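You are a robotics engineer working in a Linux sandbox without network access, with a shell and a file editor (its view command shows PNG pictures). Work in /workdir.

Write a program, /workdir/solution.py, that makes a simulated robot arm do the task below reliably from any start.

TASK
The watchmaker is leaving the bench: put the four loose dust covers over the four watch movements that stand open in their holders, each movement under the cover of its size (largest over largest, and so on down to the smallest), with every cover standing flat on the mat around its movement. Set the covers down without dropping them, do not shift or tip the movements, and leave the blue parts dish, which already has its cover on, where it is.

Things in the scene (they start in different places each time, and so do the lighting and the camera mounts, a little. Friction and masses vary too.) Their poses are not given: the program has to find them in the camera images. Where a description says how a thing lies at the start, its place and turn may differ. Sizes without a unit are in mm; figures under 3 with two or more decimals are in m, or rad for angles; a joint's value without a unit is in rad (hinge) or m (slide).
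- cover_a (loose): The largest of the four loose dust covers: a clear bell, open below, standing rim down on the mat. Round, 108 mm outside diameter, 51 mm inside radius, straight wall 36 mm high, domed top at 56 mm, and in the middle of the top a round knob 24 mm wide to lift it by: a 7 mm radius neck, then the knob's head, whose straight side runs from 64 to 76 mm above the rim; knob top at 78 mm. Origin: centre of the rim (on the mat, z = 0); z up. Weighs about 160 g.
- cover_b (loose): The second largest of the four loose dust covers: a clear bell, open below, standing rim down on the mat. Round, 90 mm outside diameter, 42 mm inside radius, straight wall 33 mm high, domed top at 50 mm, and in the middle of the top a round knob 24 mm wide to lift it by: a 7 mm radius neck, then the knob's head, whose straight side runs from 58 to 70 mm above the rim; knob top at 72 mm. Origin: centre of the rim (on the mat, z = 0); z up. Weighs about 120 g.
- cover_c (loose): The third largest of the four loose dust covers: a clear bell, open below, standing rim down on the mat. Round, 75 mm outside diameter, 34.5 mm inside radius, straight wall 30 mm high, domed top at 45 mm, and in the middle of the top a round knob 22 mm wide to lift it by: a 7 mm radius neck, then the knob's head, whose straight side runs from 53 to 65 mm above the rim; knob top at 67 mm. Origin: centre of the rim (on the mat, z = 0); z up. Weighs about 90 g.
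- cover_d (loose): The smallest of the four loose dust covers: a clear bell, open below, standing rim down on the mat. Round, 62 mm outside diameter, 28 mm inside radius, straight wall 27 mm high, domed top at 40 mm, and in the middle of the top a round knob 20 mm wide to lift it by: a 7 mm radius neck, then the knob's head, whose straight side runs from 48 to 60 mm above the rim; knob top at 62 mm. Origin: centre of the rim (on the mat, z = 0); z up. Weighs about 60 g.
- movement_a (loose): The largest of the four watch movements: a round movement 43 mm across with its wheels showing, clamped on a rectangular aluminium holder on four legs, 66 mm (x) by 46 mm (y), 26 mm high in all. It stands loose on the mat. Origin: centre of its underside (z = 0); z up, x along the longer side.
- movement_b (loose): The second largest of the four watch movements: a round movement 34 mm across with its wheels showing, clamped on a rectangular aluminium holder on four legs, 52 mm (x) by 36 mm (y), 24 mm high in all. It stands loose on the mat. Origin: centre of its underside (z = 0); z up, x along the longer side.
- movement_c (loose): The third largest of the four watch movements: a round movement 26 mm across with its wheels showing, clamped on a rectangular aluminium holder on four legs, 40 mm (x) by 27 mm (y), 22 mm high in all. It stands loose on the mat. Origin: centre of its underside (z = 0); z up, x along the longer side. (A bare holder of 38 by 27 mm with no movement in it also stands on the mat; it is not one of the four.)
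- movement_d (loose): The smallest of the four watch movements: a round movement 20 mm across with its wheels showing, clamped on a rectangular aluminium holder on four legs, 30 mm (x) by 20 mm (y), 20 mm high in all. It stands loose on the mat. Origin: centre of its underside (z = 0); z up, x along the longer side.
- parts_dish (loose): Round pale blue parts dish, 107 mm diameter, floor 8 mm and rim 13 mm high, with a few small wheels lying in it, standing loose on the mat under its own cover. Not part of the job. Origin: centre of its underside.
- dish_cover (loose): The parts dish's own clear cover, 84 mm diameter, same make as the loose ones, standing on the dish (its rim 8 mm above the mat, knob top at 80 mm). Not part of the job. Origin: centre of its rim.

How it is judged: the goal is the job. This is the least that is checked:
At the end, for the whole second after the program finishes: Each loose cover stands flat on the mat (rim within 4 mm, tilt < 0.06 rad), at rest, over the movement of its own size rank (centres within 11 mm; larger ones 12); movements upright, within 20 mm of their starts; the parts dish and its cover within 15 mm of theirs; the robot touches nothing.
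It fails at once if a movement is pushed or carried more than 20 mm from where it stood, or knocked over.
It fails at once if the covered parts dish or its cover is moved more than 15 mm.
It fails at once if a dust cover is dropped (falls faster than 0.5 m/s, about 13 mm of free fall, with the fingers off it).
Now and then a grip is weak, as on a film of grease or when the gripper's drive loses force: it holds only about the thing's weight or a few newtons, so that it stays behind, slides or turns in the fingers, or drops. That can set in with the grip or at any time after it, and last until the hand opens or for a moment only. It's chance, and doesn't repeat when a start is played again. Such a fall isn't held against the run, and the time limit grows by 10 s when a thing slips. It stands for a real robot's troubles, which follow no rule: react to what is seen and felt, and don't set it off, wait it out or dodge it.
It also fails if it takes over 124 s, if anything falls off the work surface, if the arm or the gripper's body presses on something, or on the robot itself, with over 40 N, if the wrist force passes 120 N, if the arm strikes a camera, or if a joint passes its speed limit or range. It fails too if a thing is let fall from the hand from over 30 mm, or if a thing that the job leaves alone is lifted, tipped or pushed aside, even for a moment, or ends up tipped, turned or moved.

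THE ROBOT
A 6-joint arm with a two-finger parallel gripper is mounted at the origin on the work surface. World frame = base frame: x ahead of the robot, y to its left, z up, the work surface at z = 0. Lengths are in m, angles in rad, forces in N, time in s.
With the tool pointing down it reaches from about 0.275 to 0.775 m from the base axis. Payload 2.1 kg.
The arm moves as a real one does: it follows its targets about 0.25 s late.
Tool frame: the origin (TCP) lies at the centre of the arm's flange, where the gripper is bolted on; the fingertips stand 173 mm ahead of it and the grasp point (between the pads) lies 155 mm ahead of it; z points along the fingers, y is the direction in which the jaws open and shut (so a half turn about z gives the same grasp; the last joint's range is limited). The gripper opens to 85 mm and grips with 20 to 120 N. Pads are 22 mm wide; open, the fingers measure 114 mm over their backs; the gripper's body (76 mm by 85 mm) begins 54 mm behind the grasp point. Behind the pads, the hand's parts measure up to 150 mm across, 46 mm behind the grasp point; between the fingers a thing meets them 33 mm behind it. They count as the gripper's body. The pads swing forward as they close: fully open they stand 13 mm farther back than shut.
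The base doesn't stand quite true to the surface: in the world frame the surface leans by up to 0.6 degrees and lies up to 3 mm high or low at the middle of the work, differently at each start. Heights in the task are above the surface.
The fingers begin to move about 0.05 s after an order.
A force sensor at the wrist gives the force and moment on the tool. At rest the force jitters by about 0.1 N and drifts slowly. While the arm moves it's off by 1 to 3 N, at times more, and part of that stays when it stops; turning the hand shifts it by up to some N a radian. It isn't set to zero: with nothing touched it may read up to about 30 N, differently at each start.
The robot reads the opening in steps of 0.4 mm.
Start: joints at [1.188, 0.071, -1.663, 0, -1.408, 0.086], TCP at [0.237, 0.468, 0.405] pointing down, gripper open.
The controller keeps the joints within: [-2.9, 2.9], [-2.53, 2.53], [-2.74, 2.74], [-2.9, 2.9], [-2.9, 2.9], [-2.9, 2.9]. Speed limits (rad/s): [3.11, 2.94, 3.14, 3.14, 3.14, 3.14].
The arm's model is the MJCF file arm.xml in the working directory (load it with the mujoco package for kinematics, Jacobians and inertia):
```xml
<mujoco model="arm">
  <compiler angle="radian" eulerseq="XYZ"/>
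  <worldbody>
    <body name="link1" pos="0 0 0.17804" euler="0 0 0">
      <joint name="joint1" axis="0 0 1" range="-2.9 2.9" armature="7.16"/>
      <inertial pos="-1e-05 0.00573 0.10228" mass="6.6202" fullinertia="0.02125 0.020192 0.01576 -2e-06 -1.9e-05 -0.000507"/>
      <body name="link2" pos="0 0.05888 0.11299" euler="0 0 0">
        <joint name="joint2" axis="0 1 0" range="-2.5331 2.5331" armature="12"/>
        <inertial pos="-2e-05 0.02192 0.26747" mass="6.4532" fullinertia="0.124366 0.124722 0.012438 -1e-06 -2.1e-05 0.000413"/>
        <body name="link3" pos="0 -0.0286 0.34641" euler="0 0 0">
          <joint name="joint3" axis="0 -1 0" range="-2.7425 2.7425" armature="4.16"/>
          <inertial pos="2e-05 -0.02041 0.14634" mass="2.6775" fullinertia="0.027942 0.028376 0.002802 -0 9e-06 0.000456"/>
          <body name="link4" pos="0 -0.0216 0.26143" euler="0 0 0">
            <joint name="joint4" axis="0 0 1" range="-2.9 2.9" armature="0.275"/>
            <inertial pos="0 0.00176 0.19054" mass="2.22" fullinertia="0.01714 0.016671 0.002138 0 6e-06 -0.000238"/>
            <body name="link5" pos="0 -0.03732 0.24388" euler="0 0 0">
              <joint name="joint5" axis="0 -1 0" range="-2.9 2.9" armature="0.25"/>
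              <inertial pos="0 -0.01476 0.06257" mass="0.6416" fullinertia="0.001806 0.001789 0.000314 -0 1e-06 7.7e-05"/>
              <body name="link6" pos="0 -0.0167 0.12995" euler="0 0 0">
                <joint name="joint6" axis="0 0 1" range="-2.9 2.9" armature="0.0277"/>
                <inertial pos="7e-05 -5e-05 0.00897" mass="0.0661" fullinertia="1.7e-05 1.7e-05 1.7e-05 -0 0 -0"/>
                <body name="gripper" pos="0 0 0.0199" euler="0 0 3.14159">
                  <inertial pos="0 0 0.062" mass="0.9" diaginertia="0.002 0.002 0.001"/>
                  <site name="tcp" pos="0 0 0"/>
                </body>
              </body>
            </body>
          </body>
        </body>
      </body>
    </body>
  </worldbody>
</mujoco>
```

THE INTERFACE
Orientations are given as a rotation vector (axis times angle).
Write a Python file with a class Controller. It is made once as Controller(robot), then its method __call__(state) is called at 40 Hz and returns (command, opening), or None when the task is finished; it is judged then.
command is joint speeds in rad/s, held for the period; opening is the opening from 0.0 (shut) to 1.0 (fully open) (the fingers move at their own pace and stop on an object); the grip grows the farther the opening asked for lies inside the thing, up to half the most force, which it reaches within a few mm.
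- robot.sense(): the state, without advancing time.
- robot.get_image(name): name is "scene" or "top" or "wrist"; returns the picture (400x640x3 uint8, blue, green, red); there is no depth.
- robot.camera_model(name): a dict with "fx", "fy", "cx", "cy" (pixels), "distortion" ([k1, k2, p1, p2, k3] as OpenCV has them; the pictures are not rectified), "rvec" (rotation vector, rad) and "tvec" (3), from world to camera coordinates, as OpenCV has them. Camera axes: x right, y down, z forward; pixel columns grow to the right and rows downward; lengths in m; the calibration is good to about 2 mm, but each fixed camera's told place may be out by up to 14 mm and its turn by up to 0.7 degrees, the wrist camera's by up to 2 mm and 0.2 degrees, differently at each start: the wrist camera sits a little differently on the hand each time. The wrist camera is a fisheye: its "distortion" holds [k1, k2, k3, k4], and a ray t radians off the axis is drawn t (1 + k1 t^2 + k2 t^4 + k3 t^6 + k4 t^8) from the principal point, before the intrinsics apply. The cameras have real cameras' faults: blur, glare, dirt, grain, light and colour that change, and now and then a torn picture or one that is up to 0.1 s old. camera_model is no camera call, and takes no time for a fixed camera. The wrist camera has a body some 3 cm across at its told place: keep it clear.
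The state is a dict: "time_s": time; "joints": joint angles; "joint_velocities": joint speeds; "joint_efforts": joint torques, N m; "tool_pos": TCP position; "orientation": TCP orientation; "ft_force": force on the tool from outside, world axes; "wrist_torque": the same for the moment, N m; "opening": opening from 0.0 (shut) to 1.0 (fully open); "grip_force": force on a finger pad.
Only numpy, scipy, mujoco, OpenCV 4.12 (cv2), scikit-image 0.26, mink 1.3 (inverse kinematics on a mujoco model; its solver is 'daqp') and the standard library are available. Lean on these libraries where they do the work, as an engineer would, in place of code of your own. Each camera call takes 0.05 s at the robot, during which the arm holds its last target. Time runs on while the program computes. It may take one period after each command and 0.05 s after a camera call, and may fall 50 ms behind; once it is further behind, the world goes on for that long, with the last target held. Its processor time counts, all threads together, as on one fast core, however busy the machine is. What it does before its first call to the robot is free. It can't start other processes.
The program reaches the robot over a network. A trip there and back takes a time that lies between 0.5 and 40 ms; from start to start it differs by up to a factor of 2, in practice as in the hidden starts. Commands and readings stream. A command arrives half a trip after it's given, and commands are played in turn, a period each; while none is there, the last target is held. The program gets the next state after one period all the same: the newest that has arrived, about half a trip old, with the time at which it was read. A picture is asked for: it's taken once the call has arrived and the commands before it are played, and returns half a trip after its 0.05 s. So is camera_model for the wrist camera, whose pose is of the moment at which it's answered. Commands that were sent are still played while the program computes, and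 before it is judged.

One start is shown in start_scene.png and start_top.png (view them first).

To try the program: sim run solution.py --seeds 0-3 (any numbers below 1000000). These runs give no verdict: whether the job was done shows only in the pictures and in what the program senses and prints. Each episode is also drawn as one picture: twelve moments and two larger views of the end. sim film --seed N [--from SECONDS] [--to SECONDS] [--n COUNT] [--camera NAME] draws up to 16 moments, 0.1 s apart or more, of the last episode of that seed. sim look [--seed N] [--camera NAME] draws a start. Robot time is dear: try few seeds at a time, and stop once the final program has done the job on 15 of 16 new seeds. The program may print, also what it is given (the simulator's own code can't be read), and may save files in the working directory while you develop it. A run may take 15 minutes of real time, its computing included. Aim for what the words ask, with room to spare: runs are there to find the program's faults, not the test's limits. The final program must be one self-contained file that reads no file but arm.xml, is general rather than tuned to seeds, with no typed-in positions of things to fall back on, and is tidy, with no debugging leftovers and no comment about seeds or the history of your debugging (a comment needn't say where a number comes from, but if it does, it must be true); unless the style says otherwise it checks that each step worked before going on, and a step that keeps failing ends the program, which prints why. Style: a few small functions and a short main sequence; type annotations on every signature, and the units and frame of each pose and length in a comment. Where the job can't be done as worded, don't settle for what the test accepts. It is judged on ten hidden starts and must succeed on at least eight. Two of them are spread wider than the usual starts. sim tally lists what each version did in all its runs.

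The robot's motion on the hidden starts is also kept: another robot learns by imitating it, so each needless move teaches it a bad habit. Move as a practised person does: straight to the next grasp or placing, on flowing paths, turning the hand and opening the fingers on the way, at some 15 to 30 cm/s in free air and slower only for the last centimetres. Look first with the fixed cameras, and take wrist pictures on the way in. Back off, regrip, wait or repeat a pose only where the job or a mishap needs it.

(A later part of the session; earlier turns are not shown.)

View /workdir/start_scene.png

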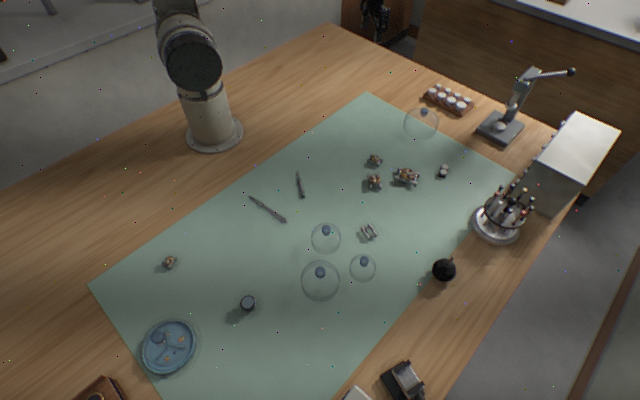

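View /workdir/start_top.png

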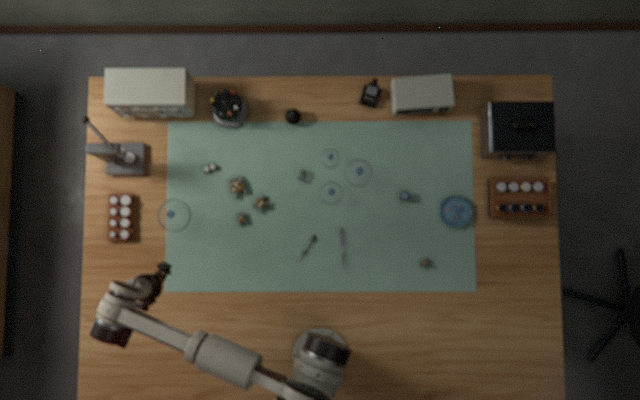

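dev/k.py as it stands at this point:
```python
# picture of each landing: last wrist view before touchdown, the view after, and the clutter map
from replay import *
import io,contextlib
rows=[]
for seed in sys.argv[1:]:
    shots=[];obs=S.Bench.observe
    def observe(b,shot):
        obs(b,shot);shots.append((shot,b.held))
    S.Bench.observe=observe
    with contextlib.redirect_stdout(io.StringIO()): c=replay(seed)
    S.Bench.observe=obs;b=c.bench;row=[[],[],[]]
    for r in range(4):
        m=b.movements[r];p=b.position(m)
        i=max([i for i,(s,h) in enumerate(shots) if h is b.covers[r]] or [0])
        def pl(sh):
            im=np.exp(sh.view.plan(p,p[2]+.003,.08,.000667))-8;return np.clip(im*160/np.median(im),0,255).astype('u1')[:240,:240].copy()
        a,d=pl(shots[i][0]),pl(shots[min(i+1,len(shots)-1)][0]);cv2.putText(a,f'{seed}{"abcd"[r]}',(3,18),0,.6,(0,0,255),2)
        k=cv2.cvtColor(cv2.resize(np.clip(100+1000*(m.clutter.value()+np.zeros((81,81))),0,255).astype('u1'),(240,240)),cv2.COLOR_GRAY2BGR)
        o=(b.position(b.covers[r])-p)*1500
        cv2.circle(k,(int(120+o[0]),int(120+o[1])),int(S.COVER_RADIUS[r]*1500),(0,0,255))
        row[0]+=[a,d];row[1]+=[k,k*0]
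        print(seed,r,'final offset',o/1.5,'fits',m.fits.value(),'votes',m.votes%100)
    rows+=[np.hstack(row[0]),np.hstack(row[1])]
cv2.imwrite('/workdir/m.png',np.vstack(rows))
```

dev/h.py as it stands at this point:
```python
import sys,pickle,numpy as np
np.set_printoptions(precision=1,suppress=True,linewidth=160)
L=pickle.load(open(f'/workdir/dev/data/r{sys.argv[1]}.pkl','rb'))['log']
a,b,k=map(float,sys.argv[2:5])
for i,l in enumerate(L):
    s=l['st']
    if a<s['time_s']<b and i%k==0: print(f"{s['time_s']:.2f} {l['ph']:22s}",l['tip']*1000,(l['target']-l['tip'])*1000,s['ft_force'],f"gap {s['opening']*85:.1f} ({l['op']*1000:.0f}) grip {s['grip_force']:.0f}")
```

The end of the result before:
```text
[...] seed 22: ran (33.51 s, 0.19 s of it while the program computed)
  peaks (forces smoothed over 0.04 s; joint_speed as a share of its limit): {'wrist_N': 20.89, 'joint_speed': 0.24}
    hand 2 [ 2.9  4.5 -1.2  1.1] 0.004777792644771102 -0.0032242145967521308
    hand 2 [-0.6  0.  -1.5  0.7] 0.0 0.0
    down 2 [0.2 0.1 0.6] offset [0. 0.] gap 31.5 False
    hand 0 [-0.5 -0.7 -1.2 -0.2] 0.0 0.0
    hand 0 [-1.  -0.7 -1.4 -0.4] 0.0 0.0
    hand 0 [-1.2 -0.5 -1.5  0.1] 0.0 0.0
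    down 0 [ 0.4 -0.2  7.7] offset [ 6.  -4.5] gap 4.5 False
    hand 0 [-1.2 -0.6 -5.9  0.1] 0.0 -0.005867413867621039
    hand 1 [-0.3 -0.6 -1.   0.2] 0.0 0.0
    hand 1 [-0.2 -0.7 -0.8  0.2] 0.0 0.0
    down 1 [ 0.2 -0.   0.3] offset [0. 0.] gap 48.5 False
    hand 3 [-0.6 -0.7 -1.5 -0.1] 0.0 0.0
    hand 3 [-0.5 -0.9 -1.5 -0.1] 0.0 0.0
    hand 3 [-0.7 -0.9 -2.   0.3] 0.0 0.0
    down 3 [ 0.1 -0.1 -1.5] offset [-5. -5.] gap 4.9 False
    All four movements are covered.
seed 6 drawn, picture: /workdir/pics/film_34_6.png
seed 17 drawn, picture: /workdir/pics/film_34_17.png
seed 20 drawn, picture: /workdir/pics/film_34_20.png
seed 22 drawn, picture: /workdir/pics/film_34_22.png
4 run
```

```bash
cd /workdir; python dev/k.py 17 20 22; cp m.png m2.png; python dev/replay.py 17 12 | sed -n '1,175p'; python dev/h.py 17 12.5 21 4
```

View /workdir/m2.png

View /workdir/m.png

```text
17 0 final offset [ 0.5  -0.42  0.08] fits [ 0.24 -0.05  0.07  0.14] votes [3.98 3.05 0.   0.  ]
17 1 final offset [-220.34 -218.45   -0.02] fits [-0.2   0.24 -0.1   0.05] votes [3.18 3.96 1.87 0.  ]
17 2 final offset [-0.66 -0.88 -0.02] fits [-0.24 -0.12  0.25  0.01] votes [0.   1.92 3.97 2.05]
17 3 final offset [  61.33 -505.43   -2.96] fits [-0.31 -0.25 -0.09  0.28] votes [97.68 97.68 99.61  1.66]
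20 0 final offset [1.17 0.54 0.11] fits [ 0.26 -0.12  0.01  0.1 ] votes [3.99 2.52 0.   0.  ]
20 1 final offset [-0.39 -0.13  0.05] fits [-0.18  0.24 -0.05  0.04] votes [3.05 3.98 2.06 0.  ]
20 2 final offset [ 0.53  8.06 -0.25] fits [-0.25 -0.19  0.24 -0.07] votes [99.47 99.47 99.47 99.47]
20 3 final offset [ 0.48  0.58 -0.1 ] fits [-0.27 -0.24 -0.09  0.19] votes [0.   0.   1.26 3.99]
22 0 final offset [ 5.22 -4.62  1.29] fits [ 0.22 -0.05  0.08  0.13] votes [3.97 3.12 0.   0.  ]
22 1 final offset [0.24 0.25 0.2 ] fits [-0.17  0.3  -0.03  0.09] votes [2.84 4.   2.34 0.  ]
22 2 final offset [-0.43 -0.33  0.02] fits [-0.24 -0.19  0.23  0.02] votes [0.   2.03 3.98 1.94]
22 3 final offset [-3.09 -6.41  0.24] fits [-0.32 -0.26 -0.13  0.25] votes [0.   0.   0.09 3.84]
t 0.8833 tip [0.24 0.47 0.23] v [-0.  0. -0.]
   movement3 d=0.43 search 50 step 1.4 [20.38 -8.49] [0.25 0.33 0.74 0.8 ] abs [487.88 499.01]
   cover   2 d=0.45 search 24 step 1.5 [ 5.1  -7.79] [0.44 0.7  0.99 0.14] abs [444.48 355.08]
   movement2 d=0.55 search 25 step 1.5 [0.43 0.94] [0.38 0.64 0.81 0.58] abs [585.45 306.14]
   -> age 0.2321085719315274 plane [ 0.5  -0.36  1.55] mount [ 0.01 -0.1   0.12] 66ms
t 1.425 tip [0.25 0.46 0.22] v [ 0.1  -0.05 -0.06]
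   movement3 d=0.43 search 16 step 1.4 [0.07 0.26] [0.21 0.32 0.68 0.8 ] abs [487.3  499.06]
   cover   2 d=0.44 search 11 step 1.4 [ 0.27 -0.75] [0.02 0.37 0.99 0.1 ] abs [443.84 355.57]
   movement2 d=0.53 search 15 step 1.5 [-0.18  0.06] [0.34 0.64 0.81 0.56] abs [585.17 305.9 ]
   -> age 0.23003581880334378 plane [ 0.51 -0.4   1.59] mount [ 0.01 -0.1   0.13] 25ms
t 2.1667 tip [0.39 0.38 0.14] v [ 0.23 -0.13 -0.14]
   movement3 d=0.29 search 33 step 0.8 [ 0.31 -1.84] [0.16 0.25 0.43 0.79] abs [487.41 497.12]
   cover   2 d=0.30 search 10 step 0.8 [-1.56 -0.77] [-0.05  0.28  0.99  0.03] abs [442.76 354.69]
   movement2 d=0.36 search 12 step 1.2 [-0.89 -0.36] [0.28 0.45 0.87 0.54] abs [584.03 305.04]
   -> age 0.6004596265655731 plane [ 0.79 -0.59  2.23] mount [ 0.02 -0.32  0.2 ] 32ms
t 2.7583 tip [0.44 0.36 0.1 ] v [ 0.01 -0.01 -0.07]
   cover   2 d=0.25 search 13 step 0.6 [2.27 0.15] [0.12 0.15 0.99 0.08] abs [444.55 355.69]
   movement3 d=0.26 search 9 step 0.7 [-1.3   0.84] [0.15 0.23 0.32 0.87] abs [486.55 498.16]
   movement2 d=0.28 search 10 step 0.9 [-0.84  0.71] [0.25 0.41 0.85 0.52] abs [583.49 306.04]
   -> age 0.6534373293782011 plane [0.38 0.18 1.57] mount [ 0.04 -0.26  0.09] 26ms
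t 5.125 tip [0.53 0.33 0.11] v [ 0.23 -0.08 -0.  ]
   movement2 d=0.26 search 26 step 0.7 [ 7.69 -5.22] [0.24 0.37 0.77 0.5 ] abs [591.5  300.35]
   movement3 d=0.28 search 11 step 0.9 [-1.59  1.65] [0.13 0.18 0.34 0.76] abs [495.1  496.98]
   movement0 d=0.42 search 29 step 1.5 None [0.25 0.36 0.45 0.47] abs None
   -> age 0.15339900589592387 plane [ 0.35 -0.6   2.96] mount [-0.01 -0.3   0.08] 34ms
hand 2 [-2.6 -0.3 -0.6  0.5] 0.0 0.0
t 5.675 tip [0.58 0.31 0.1 ] v [ 0.02 -0.01 -0.03]
   movement2 d=0.25 search 9 step 0.7 [-2.15  0.63] [0.19 0.28 0.69 0.51] abs [581.68 305.32]
   movement3 d=0.32 search 10 step 1.2 [-2.17 -0.09] [0.18 0.24 0.36 0.78] abs [482.94 498.41]
   movement3 d=0.36 search 27 step 1.5 None [0.24 0.31 0.37 0.4 ] abs None
   -> age 0.037887535890922905 plane [0.8  0.4  4.43] mount [-0.07 -0.68  0.22] 21ms
down 2 [ 0.2  0.1 -1.2] offset [0. 0.] gap 15.3 False
t 8.0667 tip [0.58 0.31 0.09] v [0.   0.   0.13]
   cover   2 d=0.23 search 16 step 0.6 [-0.93 -0.86] [0.12 0.31 0.64 0.32] abs [582.17 304.53]
   movement3 d=0.31 search 16 step 1.2 [-2.45  0.1 ] [0.21 0.24 0.39 0.77] abs [482.65 498.48]
   movement3 d=0.34 search 27 step 1.5 [ 14.95 -21.2 ] [0.21 0.3  0.45 0.5 ] abs [791.75 101.82]
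   -> age 0.336818660394968 plane [1.5  4.46 2.93] mount [-0.19 -0.64  0.39] 47ms
t 10.2083 tip [ 0.4  -0.1   0.11] v [-0.11 -0.26 -0.  ]
   cover   3 d=0.27 search 39 step 1.0 [-1.68 -0.01] [0.17 0.47 0.62 0.99] abs [545.74  -7.63]
   cover   1 d=0.28 search 21 step 0.8 [ 3.79 -1.17] [ 0.23  0.84 -0.02 -0.27] abs [ 449.64 -217.22]
   movement0 d=0.35 search 25 step 1.4 [-5.88 13.47] [0.8  0.51 0.53 0.57] abs [ 578.51 -306.95]
   dish    0 d=0.43 search 20 step 1.5 [-2.33 -2.52] [0. 0. 0. 0.] abs [ 476.2 -451.7]
   -> age 0.3916363085373265 plane [0.94 3.93 4.35] mount [-0.21 -0.64  0.25] 47ms
t 10.95 tip [ 0.33 -0.26  0.11] v [-0.11 -0.24 -0.  ]
   cover   1 d=0.26 search 36 step 0.9 [ 0.47 -0.23] [ 0.17  0.96 -0.13 -0.22] abs [ 448.71 -217.93]
   cover   0 d=0.27 search 18 step 0.7 [ 1.93 -3.89] [ 0.87 -0.08  0.01  0.16] abs [ 305.32 -322.57]
   movement0 d=0.39 search 26 step 1.5 None [0.07 0.1  0.08 0.12] abs None
   -> age 0.2749050895783959 plane [0.86 4.18 4.7 ] mount [-0.22 -0.62  0.24] 58ms
t 11.5167 tip [ 0.31 -0.32  0.1 ] v [-0.   -0.03 -0.04]
   cover   0 d=0.26 search 15 step 0.6 [-0.41 -0.27] [ 0.88 -0.28  0.09  0.27] abs [ 304.55 -322.42]
   cover   1 d=0.30 search 10 step 1.0 [-0.33  0.14] [-0.08  0.99  0.14 -0.07] abs [ 448.02 -217.81]
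   movement0 d=0.32 search 14 step 1.2 [-0.73  2.09] [0.8  0.53 0.6  0.63] abs [ 577.47 -308.07]
   -> age 0.4283543511905047 plane [0.84 4.87 4.68] mount [-0.23 -0.62  0.22] 50ms
hand 0 [-0.8 -0.2 -1.6  0.3] 0.0 0.0
t 13.8167 tip [ 0.34 -0.32  0.15] v [0.18 0.   0.01]
   cover   1 d=0.34 search 18 step 1.0 [1.19 0.73] [ 0.2   0.99  0.3  -0.  ] abs [ 449.45 -217.22]
   movement0 d=0.35 search 12 step 1.2 [1.83 1.85] [0.79 0.56 0.61 0.53] abs [ 580.81 -306.42]
   movement3 d=0.37 search 25 step 1.3 None [0.06 0.08 0.04 0.05] abs None
   -> age 0.4364464361346226 plane [0.85 5.24 4.55] mount [-0.22 -0.73  0.23] 59ms
hand 0 [-0.4 -0.5 -1.2  0.1] 0.0 0.0
t 14.5583 tip [ 0.51 -0.31  0.15] v [ 0.26  0.01 -0.  ]
   movement0 d=0.30 search 28 step 0.8 [3.21 0.46] [0.74 0.4  0.6  0.74] abs [ 581.52 -307.83]
   dish    0 d=0.33 search 14 step 1.0 [-0.85  1.07] [0. 0. 0. 0.] abs [ 479.06 -449.81]
   movement0 d=0.39 search 25 step 1.4 None [0.26 0.45 0.46 0.38] abs None
   cover   0 d=0.40 search 18 step 1.5 [  5.35 -17.11] [0.49 0.37 0.12 0.14] abs [ 496.09 -615.8 ]
   movement1 d=0.42 search 24 step 1.5 None [0.06 0.07 0.07 0.08] abs None
   cover   3 d=0.45 search 10 step 1.5 [-3.12 -1.58] [0.42 0.51 0.62 0.94] abs [545.07 -11.11]
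   movement1 d=0.47 search 24 step 1.5 [-2.29 -2.85] [0.5  0.82 0.39 0.45] abs [667.17  -1.23]
   -> age 0.8449253967846663 plane [1.49 4.28 1.58] mount [-0.15 -0.69  0.39] 99ms
hand 0 [-0.2 -0.6 -1.2  0. ] 0.0 0.0
t 15.2583 tip [ 0.58 -0.31  0.13] v [ 0.02  0.   -0.1 ]
   movement0 d=0.28 search 11 step 0.8 [5.21 0.6 ] [0.76 0.39 0.53 0.65] abs [ 582.11 -308.2 ]
   dish    0 d=0.34 search 11 step 1.2 [-0.06  0.42] [0. 0. 0. 0.] abs [ 479.19 -449.  ]
   movement2 d=0.39 search 24 step 1.5 [-1.04 -7.09] [0.31 0.46 0.49 0.46] abs [ 567.58 -610.22]
   movement1 d=0.43 search 17 step 1.5 [1.72 2.49] [0.5  0.85 0.48 0.42] abs [668.39  -1.2 ]
   movement1 d=0.46 search 24 step 1.5 None [0.14 0.17 0.19 0.2 ] abs None
   -> age 1.2361767222134974 plane [0.86 3.09 3.22] mount [-0.05 -0.67  0.22] 60ms
down 0 [ 0.2 -0.1 -0.6] offset [0. 0.] gap 60.0 False
t 17.55 tip [ 0.58 -0.31  0.09] v [ 0.   -0.    0.11]
   cover   0 d=0.24 search 13 step 0.5 [ 0.68 -0.08] [0.72 0.26 0.62 0.65] abs [ 580.6  -308.17]
   dish    0 d=0.31 search 13 step 1.2 [1.18 0.83] [0. 0. 0. 0.] abs [ 478.65 -449.34]
   movement2 d=0.36 search 15 step 1.5 [ -2.1  -12.27] [0.46 0.5  0.49 0.39] abs [ 564.96 -622.14]
   -> age 1.337850394408132 plane [0.86 3.49 3.07] mount [-0.04 -0.66  0.22] 43ms
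t 18.4667 tip [ 0.5  -0.25  0.11] v [-0.2   0.14  0.01]
   cover   0 d=0.25 search 26 step 0.7 [-1.36  0.7 ] [ 0.78 -0.15  0.83  0.72] abs [ 579.8  -307.68]
   dish    0 d=0.32 search 9 step 1.1 [1.55 1.14] [0. 0. 0. 0.] abs [ 478.31 -448.21]
   cover   3 d=0.37 search 10 step 1.5 [ 2.22 -3.11] [0.02 0.1  0.47 0.93] abs [546.64 -10.43]
   movement1 d=0.39 search 12 step 1.5 [ 1.55 -0.99] [0.49 0.88 0.39 0.47] abs [668.27   0.61]
   movement2 d=0.41 search 12 step 1.5 None [0.34 0.41 0.44 0.38] abs None
   -> age 1.5515769244040811 plane [0.63 2.93 3.37] mount [ 0.02 -0.63  0.17] 59ms
t 19.0667 tip [ 0.45 -0.22  0.1 ] v [-0.02  0.01 -0.05]
   cover   1 d=0.25 search 7 step 0.6 [0.06 0.33] [0.07 0.84 0.04 0.29] abs [ 448.81 -217.56]
   cover   0 d=0.25 search 9 step 0.6 [-0.6   0.85] [ 0.73 -0.07  0.66  0.64] abs [ 580.27 -307.43]
   dish    0 d=0.32 search 9 step 1.2 [-0.28  1.1 ] [0. 0. 0. 0.] abs [ 477.89 -448.34]
   cover   3 d=0.34 search 10 step 1.4 [-0.05  1.16] [0.4  0.49 0.58 0.95] abs [545.47  -7.92]
   movement1 d=0.37 search 11 step 1.5 [ 0.12 -0.24] [0.5  0.87 0.4  0.56] abs [667.54   0.04]
   -> age 1.4914945738680194 plane [0.56 2.97 3.7 ] mount [ 0.01 -0.63  0.15] 58ms
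hand 1 [-0.3 -0.5 -1.  -0.1] 0.0 0.0
t 21.4583 tip [ 0.5  -0.17  0.14] v [0.17 0.17 0.  ]
   cover   0 d=0.30 search 32 step 0.8 [1.33 1.33] [ 0.82 -0.19  0.81  0.65] abs [ 582.16 -307.  ]
   cover   3 d=0.34 search 8 step 1.1 [-0.49 -0.33] [-0.07  0.02  0.32  0.98] abs [546.11  -7.12]
   movement1 d=0.36 search 10 step 1.3 [ 0.08 -1.82] [0.44 0.87 0.36 0.5 ] abs [668.94   0.4 ]
   dish    0 d=0.39 search 8 step 1.5 [-0.25  0.72] [0. 0. 0. 0.] abs [ 479.34 -448.62]
   movement3 d=0.47 search 17 step 1.5 [ 12.44 -17.74] [0.31 0.36 0.4  0.52] abs [797.97  92.94]
   -> age 1.0556817653282042 plane [ 0.5  -1.71  4.33] mount [-0.23 -0.72  0.15] 32ms
hand 1 [ 1.4 -1.5 -0.2  0.1] 0.0 0.0
t 22.2083 tip [ 0.62 -0.05  0.14] v [ 0.18  0.18 -0.  ]
   movement1 d=0.29 search 27 step 0.8 [2.36 0.93] [0.36 0.82 0.43 0.57] abs [671.46   1.91]
   movement3 d=0.34 search 14 step 1.1 [ 6.66 -4.53] [0.27 0.43 0.5  0.5 ] abs [798.87 100.15]
   cover   0 d=0.40 search 10 step 1.5 [0.56 0.81] [0.84 0.18 0.32 0.73] abs [ 583.95 -306.31]
   -> age 0.5862623941060373 plane [ 0.54 -3.55  4.76] mount [-0.22 -0.83  0.17] 42ms
hand 1 [ 1.3 -1.7  0.  -0. ] 0.0 0.0
t 22.85 tip [ 0.67 -0.    0.12] v [ 0.02  0.02 -0.08]
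   movement1 d=0.28 search 10 step 0.8 [1.76 1.07] [0.26 0.73 0.4  0.58] abs [671.41   1.57]
   movement3 d=0.29 search 9 step 0.8 [ 2.43 -1.98] [0.15 0.34 0.44 0.46] abs [798.56  97.66]
   -> age 0.5638984058714775 plane [ 0.47 -4.56  4.81] mount [-0.19 -0.83  0.15] 30ms
down 1 [ 0.2 -0.1  5.2] offset [0. 0.] gap 47.8 False
hand 1 [ 1.3 -1.7  0.3 -0.4] 0.0 0.0
t 23.9917 tip [0.67 0.   0.06] v [ 0.  0. -0.]
   movement3 d=0.22 search 7 step 0.7 None [0.12 0.28 0.43 0.4 ] abs None
   -> age 0.5537613282128823 plane [ 0.48 -4.57  4.82] mount [-0.19 -0.77  0.15] 17ms
Mishap with cover b: its rim meets something above the mat.
hand 1 [ 1.3 -1.5  0.  -0.1] 0.0 0.0
t 24.9583 tip [ 0.67 -0.    0.1 ] v [-0.   -0.02  0.  ]
   movement1 d=0.26 search 14 step 0.7 [-0.44 -0.26] [0.28 0.73 0.4  0.58] abs [669.5    0.64]
   movement3 d=0.26 search 7 step 0.8 [ 1.03 -0.99] [0.14 0.3  0.43 0.46] abs [798.42  97.65]
   -> age 0.5073319944242718 plane [ 0.48 -4.75  4.83] mount [-0.18 -0.77  0.15] 32ms
hand 1 [ 1.4 -1.5  0.  -0. ] 0.0 0.0
t 25.15 tip [ 0.67 -0.    0.1 ] v [-0.   -0.01 -0.02]
   movement1 d=0.26 search 7 step 0.7 [-0.04 -0.11] [0.29 0.73 0.4  0.55] abs [669.51   0.69]
   movement3 d=0.26 search 7 step 0.8 [ 0.92 -0.5 ] [0.12 0.33 0.43 0.45] abs [798.7   97.84]
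   -> age 0.4866192412648053 plane [ 0.48 -4.86  4.83] mount [-0.18 -0.77  0.14] 29ms
down 1 [ 0.1 -0.3  5.2] offset [-1.5 -6. ] gap 4.7 False
hand 1 [ 1.5 -1.7  0.1 -0.6] 0.0 0.0
t 26.55 tip [ 0.67 -0.    0.06] v [0. 0. 0.]
   movement3 d=0.23 search 6 step 0.7 None [0.12 0.29 0.39 0.42] abs None
   -> age 0.4766913803374874 plane [ 0.48 -4.88  4.84] mount [-0.18 -0.72  0.14] 16ms
Mishap with cover b: its rim meets something above the mat.
hand 1 [ 1.3 -1.5 -0.1  0.1] 0.0 0.0
t 27.5167 tip [ 0.67 -0.    0.1 ] v [-0. -0.  0.]
   movement1 d=0.26 search 14 step 0.7 [-0.19 -0.04] [0.25 0.73 0.37 0.54] abs [669.33   0.69]
   movement3 d=0.27 search 6 step 0.8 None [0.13 0.32 0.44 0.43] abs None
   -> age 0.4780160975657392 plane [ 0.48 -4.87  4.84] mount [-0.18 -0.73  0.14] 30ms
hand 1 [ 1.5 -1.5  0.1 -0. ] 0.0 0.0
t 27.7083 tip [ 0.67 -0.01  0.1 ] v [-0.   -0.01 -0.01]
   movement1 d=0.25 search 7 step 0.7 [0.22 0.17] [0.26 0.74 0.4  0.55] abs [669.57   0.87]
   movement3 d=0.27 search 6 step 0.8 None [0.14 0.3  0.43 0.44] abs None
   -> age 0.47817877258212954 plane [ 0.48 -4.87  4.84] mount [-0.18 -0.72  0.14] 26ms
down 1 [ 0.1 -0.1  5.2] offset [-4. -8.] gap 1.3 False
hand 1 [ 1.2 -1.4  0.1 -0.5] 0.0 0.0
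t 29.1 tip [ 0.67 -0.01  0.06] v [ 0.  0. -0.]
   movement3 d=0.23 search 6 step 0.7 None [0.13 0.33 0.42 0.43] abs None
   -> age 0.47091928142906636 plane [ 0.49 -4.89  4.84] mount [-0.18 -0.69  0.14] 19ms
Mishap with cover b: its rim meets something above the mat.
hand 1 [ 1.2 -1.4  0.1 -0. ] 0.0 0.0
t 30.0667 tip [ 0.66 -0.01  0.1 ] v [-0.01  0.01  0.  ]
   movement1 d=0.26 search 14 step 0.7 [-0.07 -0.25] [0.28 0.73 0.39 0.53] abs [669.39   0.53]
   movement3 d=0.27 search 6 step 0.8 None [0.14 0.33 0.46 0.42] abs None
   -> age 0.4701137872095243 plane [ 0.49 -4.88  4.84] mount [-0.18 -0.69  0.14] 30ms
hand 1 [ 1.4 -1.5  0.1 -0.1] 0.0 0.0
t 30.2667 tip [ 0.66 -0.    0.1 ] v [-0.    0.   -0.01]
   movement1 d=0.25 search 7 step 0.7 [0.25 0.28] [0.3  0.73 0.42 0.56] abs [669.64   0.84]
   movement3 d=0.27 search 6 step 0.8 None [0.13 0.33 0.44 0.43] abs None
   -> age 0.4698255478428806 plane [ 0.49 -4.89  4.84] mount [-0.18 -0.68  0.14] 29ms
down 1 [ 0.1 -0.   5.2] offset [-7.  -5.5] gap -1.0 False
hand 1 [ 1.3 -1.4  0.2 -0.4] 0.0 0.0
t 31.6583 tip [ 0.66 -0.    0.06] v [0. 0. 0.]
   movement3 d=0.23 search 6 step 0.7 None [0.13 0.3  0.37 0.44] abs None
   -> age 0.46575872427945797 plane [ 0.49 -4.9   4.85] mount [-0.18 -0.66  0.14] 19ms
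Mishap with cover b: its rim meets something above the mat.
Stopped: cover b cannot be set down: its rim meets something above the mat.
12.52 pick                   [ 305.2 -321.9   58.9] [-0.2  0.2 -1. ] [22.6  0.8 -6.8] gap 28.1 (21) grip 0
12.62 place/approach/travel/follow [ 305.3 -321.9   58.9] [-0.3  0.2 -0.6] [20.1  3.9 11.4] gap 22.0 (21) grip 45
12.72 place/approach/travel/follow [ 305.3 -321.9   58.9] [-0.3  0.2  3.4] [20.1  3.8 11.6] gap 22.0 (21) grip 45
12.82 place/approach/travel/follow [ 305.3 -321.9   58.9] [-0.2  0.2 14.3] [20.9  2.9  8.9] gap 22.0 (21) grip 45
12.92 place/approach/travel/follow [ 304.7 -321.4   59.6] [ 0.3 -0.3 31.3] [22.9  0.6 -8.8] gap 22.0 (21) grip 44
13.02 place/approach/travel/follow [ 303.9 -320.7   64.8] [ 1.2 -1.  47.2] [23.6  0.4 -9.2] gap 22.0 (21) grip 44
13.12 place/approach/travel/follow [ 304.5 -321.3   77.2] [ 0.6 -0.4 54.7] [23.1  0.6 -8.4] gap 22.0 (21) grip 44
13.22 place/approach/travel/follow [ 305.2 -321.8   94.1] [ 0.2  0.1 51.9] [23.5  0.1 -8.7] gap 22.0 (21) grip 44
13.32 place/approach/travel/follow [ 305.6 -322.2  112.5] [ 3.3  0.6 40.3] [22.8 -0.2 -8.3] gap 22.0 (21) grip 44
13.42 place/approach/travel/follow [ 306.  -322.6  129.2] [13.   1.4 24.9] [22.1  0.5 -8.9] gap 22.0 (21) grip 44
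13.52 place/approach/travel/follow [ 307.7 -322.8  141.6] [29.2  2.2 12.6] [22.9  1.3 -7.9] gap 22.0 (21) grip 44
13.62 place/approach/travel/follow [ 313.2 -322.5  148.9] [48.1  2.8  5.3] [22.1 -0.2 -8.4] gap 22.0 (21) grip 44
13.72 place/approach/travel/follow [ 342.  -321.3  153.7] [47.   2.5  0.5] [22.   0.7 -8.2] gap 22.0 (21) grip 44
13.92 place/approach/travel/follow [ 360.9 -320.4  153.7] [56.1  2.6  0.5] [23.4  1.  -9.1] gap 22.0 (21) grip 44
14.02 place/approach/travel/follow [ 375.6 -319.3  153.5] [69.5  2.5  0.7] [22.2  0.9 -8.6] gap 22.0 (21) grip 44
14.12 place/approach/travel/follow [ 395.2 -319.1  154.7] [77.9  3.5 -0.5] [22.5 -0.3 -8.7] gap 22.0 (21) grip 44
14.22 place/approach/travel/follow [ 419.2 -318.6  155.2] [82.   4.1 -1. ] [22.2  1.5 -8.1] gap 22.0 (21) grip 44
14.32 place/approach/travel/follow [ 445.3 -317.6  155. ] [82.5  4.2 -0.8] [22.3  1.2 -9.1] gap 22.0 (21) grip 44
14.42 place/approach/travel/follow [ 472.4 -316.5  154.9] [76.7  4.1 -0.7] [22.2  1.4 -8.3] gap 22.0 (21) grip 44
14.61 place/approach/follow  [ 521.8 -314.1  154. ] [41.4  2.5 -0.1] [24.1  1.8 -8.7] gap 22.0 (21) grip 44
14.71 place/approach/follow  [ 538.5 -312.7  152.6] [33.3  2.6 -1.2] [22.3  1.5 -8.3] gap 22.0 (21) grip 44
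14.81 place/approach/follow  [ 550.7 -311.9  152.7] [25.5  3.5 -8.2] [22.4  1.4 -9. ] gap 22.0 (21) grip 44
14.91 place/approach/follow  [ 561.4 -311.1  151.9] [ 15.9   3.2 -18.2] [22.8  1.2 -8.6] gap 22.0 (21) grip 44
15.01 place/approach/follow  [ 568.5 -309.6  148.2] [  8.8   1.8 -26.8] [22.4  0.8 -8.2] gap 22.0 (21) grip 44
15.11 place/approach/follow  [ 573.  -308.7  141.3] [  4.2   0.9 -30.5] [23.7  1.2 -7.5] gap 22.0 (21) grip 44
15.31 place/descend          [ 576.5 -308.3  122.5] [  1.    0.5 -18.4] [22.3  0.9 -9.1] gap 22.0 (21) grip 44
15.41 place/descend          [ 576.6 -308.1  115. ] [  2.6   0.7 -15.3] [22.8  1.2 -8.7] gap 22.0 (21) grip 44
15.51 place/descend          [ 577.3 -308.1  110.1] [  2.8   1.  -16.1] [22.8  1.1 -8.6] gap 22.0 (21) grip 44
15.61 place/descend          [ 578.3 -307.9  105.5] [  1.8   0.8 -19.6] [22.9  1.1 -8.7] gap 22.0 (21) grip 44
15.71 place/descend          [ 579.4 -307.6  100.1] [  0.7   0.5 -23.1] [22.7  1.2 -8.7] gap 22.0 (21) grip 44
15.81 place/descend          [ 579.9 -307.4   93.3] [  0.2   0.3 -23.7] [23.7  1.3 -8.5] gap 22.0 (21) grip 44
15.91 place/descend          [ 580.1 -307.2   85.4] [  0.1   0.1 -20.4] [23.   2.  -8.7] gap 22.0 (21) grip 44
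16.01 place/descend          [ 580.  -307.2   77.7] [  0.1   0.1 -14.5] [23.3  1.2 -8.6] gap 22.0 (21) grip 44
16.11 place/descend          [ 580.  -307.1   71.3] [ 0.2  0.  -9.2] [23.   1.2 -9.1] gap 22.0 (21) grip 44
16.21 place/descend          [ 580.  -307.1   67.2] [ 0.1  0.  -6.1] [23.   1.4 -9.3] gap 22.0 (21) grip 44
16.31 place/descend          [ 580.2 -307.2   64.9] [-0.1  0.1 -4.7] [22.8  1.3 -9. ] gap 22.0 (21) grip 44
16.41 place/descend          [ 580.3 -307.2   63.3] [-0.2  0.1 -4.2] [23.3  1.5 -8.3] gap 22.0 (21) grip 44
16.51 place/descend          [ 580.3 -307.2   62. ] [-0.2  0.1 -3.8] [23.1  0.9 -8.6] gap 22.0 (21) grip 44
16.61 place/descend          [ 580.3 -307.2   60.7] [-0.2  0.1 -3.6] [23.1  1.2 -8.5] gap 22.0 (21) grip 44
16.71 place/descend          [ 580.3 -307.2   59.8] [-0.2  0.1 -1.6] [21.5  1.8  3.1] gap 22.0 (21) grip 45
16.81 withdraw               [ 580.6 -307.3   59.8] [-0.4  0.2  0.3] [20.3  2.6  5.8] gap 22.0 (50) grip 45
16.91 withdraw/follow        [ 580.7 -307.4   59.4] [-0.6  0.3  0.7] [23.   1.4 -6.5] gap 29.1 (50) grip 0
17.01 withdraw/follow        [ 580.6 -307.3   59.3] [-0.5  0.2  2.3] [23.1  1.  -6.5] gap 43.7 (50) grip 0
17.11 withdraw/follow        [ 580.2 -307.1   59.3] [-0.   0.   8.5] [22.9  1.5 -6.5] gap 50.1 (50) grip 0
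17.21 withdraw/follow        [ 579.6 -306.9   59.7] [ 0.5 -0.2 19.1] [22.6  1.7 -7.1] gap 50.1 (50) grip 0
17.31 withdraw/follow        [ 579.3 -306.7   62.9] [ 0.9 -0.4 28.3] [22.8  1.4 -7.2] gap 50.1 (50) grip 0
17.41 withdraw/follow        [ 579.7 -306.9   70.4] [ 0.5 -0.2 30.1] [23.   1.5 -7.3] gap 50.1 (50) grip 0
17.60 pick/approach/travel/follow [ 580.6 -307.3   90.2] [-0.7  0.4 14.4] [22.4  1.6 -6.1] gap 50.1 (50) grip 0
17.70 pick/approach/travel/follow [ 580.8 -307.4   97.1] [-3.8  2.5  8.1] [22.4  1.7 -6.1] gap 50.1 (50) grip 0
17.80 pick/approach/travel/follow [ 580.2 -307.1  100.7] [-11.6   7.9   4.4] [23.5  1.3 -6.2] gap 50.1 (50) grip 0
17.90 pick/approach/travel/follow [ 579.1 -306.3  103.2] [-25.2  17.2   2. ] [23.1  1.1 -6.6] gap 50.1 (50) grip 0
18.00 pick/approach/travel/follow [ 573.6 -302.7  103.7] [-39.9  27.5   1.4] [23.9  1.  -7. ] gap 50.1 (50) grip 0
18.10 pick/approach/travel/follow [ 564.  -296.2  104. ] [-53.1  36.6   1.1] [24.5  0.5 -6.4] gap 50.1 (50) grip 0
18.20 pick/approach/travel/follow [ 549.7 -286.2  104.6] [-61.1  42.    0.5] [23.5 -0.6 -6.7] gap 50.1 (50) grip 0
18.30 pick/approach/travel/follow [ 531.4 -273.4  105.4] [-61.4  42.   -0.4] [22.7  1.2 -6.2] gap 50.1 (50) grip 0
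18.49 pick/approach/follow   [ 493.1 -246.7  107.1] [-35.9  24.   -2.1] [22.3  1.8 -5.9] gap 50.1 (50) grip 0
18.59 pick/approach/follow   [ 478.3 -236.4  107.9] [-27.4  18.1  -4.1] [22.2  1.7 -6.2] gap 50.1 (50) grip 0
18.69 pick/approach/follow   [ 468.1 -229.5  107.3] [-18.9  12.5  -7.4] [22.4  0.8 -5.4] gap 50.1 (50) grip 0
18.79 pick/approach/follow   [ 459.7 -223.9  105.9] [-10.5   6.9 -12.2] [22.3  1.3 -6.1] gap 50.1 (50) grip 0
18.89 pick/approach/follow   [ 454.7 -220.5  103.6] [ -5.5   3.5 -16.5] [23.   1.8 -6.6] gap 50.1 (50) grip 0
19.09 pick/descend           [ 450.7 -218.    93.6] [ -1.5   1.  -11.5] [22.8  1.1 -7.2] gap 50.1 (50) grip 0
19.19 pick/descend           [ 449.7 -217.5   88.7] [ -0.5   0.5 -11.1] [23.4  1.4 -6.9] gap 50.1 (50) grip 0
19.29 pick/descend           [ 449.5 -217.3   85.4] [ -0.3   0.5 -14.6] [22.4  1.6 -6.2] gap 50.1 (50) grip 0
19.39 pick/descend           [ 449.6 -217.2   81.8] [ -0.4   0.4 -19.7] [22.9  1.5 -6.3] gap 50.1 (50) grip 0
19.49 pick/descend           [ 449.6 -217.1   76.7] [ -0.4   0.3 -21.1] [22.8  1.6 -6.6] gap 50.1 (50) grip 0
19.59 pick/descend           [ 449.5 -217.    69.8] [ -0.3   0.2 -16.5] [23.1  0.9 -6.5] gap 50.1 (50) grip 0
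19.69 pick/descend           [ 449.2 -216.9   62.7] [ 0.   0.  -9.6] [23.3  1.4 -6.5] gap 50.1 (50) grip 0
19.79 pick/descend           [ 449.  -216.8   57.7] [ 0.3 -0.1 -4.6] [23.   1.3 -7.2] gap 50.1 (50) grip 0
19.89 pick                   [ 449.1 -216.8   55.4] [ 0.1 -0.  -2.2] [23.   1.1 -7.3] gap 50.1 (21) grip 0
19.99 pick                   [ 449.3 -216.9   54.5] [-0.1  0.1 -1.3] [22.6  1.1 -7.3] gap 39.4 (21) grip 0
20.09 pick                   [ 449.4 -216.9   54.1] [-0.2  0.1 -0.9] [22.5  1.  -6.7] gap 24.5 (21) grip 0
20.19 place/approach/travel/follow [ 449.5 -217.    54.2] [-0.3  0.1 -0.1] [19.6  2.9 10.5] gap 22.0 (21) grip 45
20.29 place/approach/travel/follow [ 449.5 -217.    54.2] [-0.3  0.1  5.4] [19.6  2.8 10.4] gap 22.0 (21) grip 45
20.39 place/approach/travel/follow [ 449.5 -217.    54.2] [-0.3  0.1 18. ] [21.4  1.5  1.1] gap 22.0 (21) grip 44
20.49 place/approach/travel/follow [ 448.4 -216.5   55.5] [ 0.8 -0.3 35. ] [22.8  0.9 -8.9] gap 22.0 (21) grip 44
20.59 place/approach/travel/follow [ 448.  -216.4   62.5] [ 1.2 -0.4 47.8] [23.   1.1 -8.2] gap 22.0 (21) grip 44
20.69 place/approach/travel/follow [ 448.8 -216.7   76. ] [ 0.5 -0.1 50.6] [23.3  1.7 -8.2] gap 22.0 (21) grip 44
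20.79 place/approach/travel/follow [ 449.6 -217.    92.9] [ 1.3  1.9 43.4] [21.9  1.2 -7. ] gap 22.0 (21) grip 44
20.89 place/approach/travel/follow [ 450.1 -217.1  109.7] [ 6.7  7.9 29.7] [22.9  0.2 -7.1] gap 22.0 (21) grip 44
20.99 place/approach/travel/follow [ 451.2 -216.4  123.5] [16.9 18.4 16.2] [22.5  0.2 -7. ] gap 22.0 (21) grip 44
```

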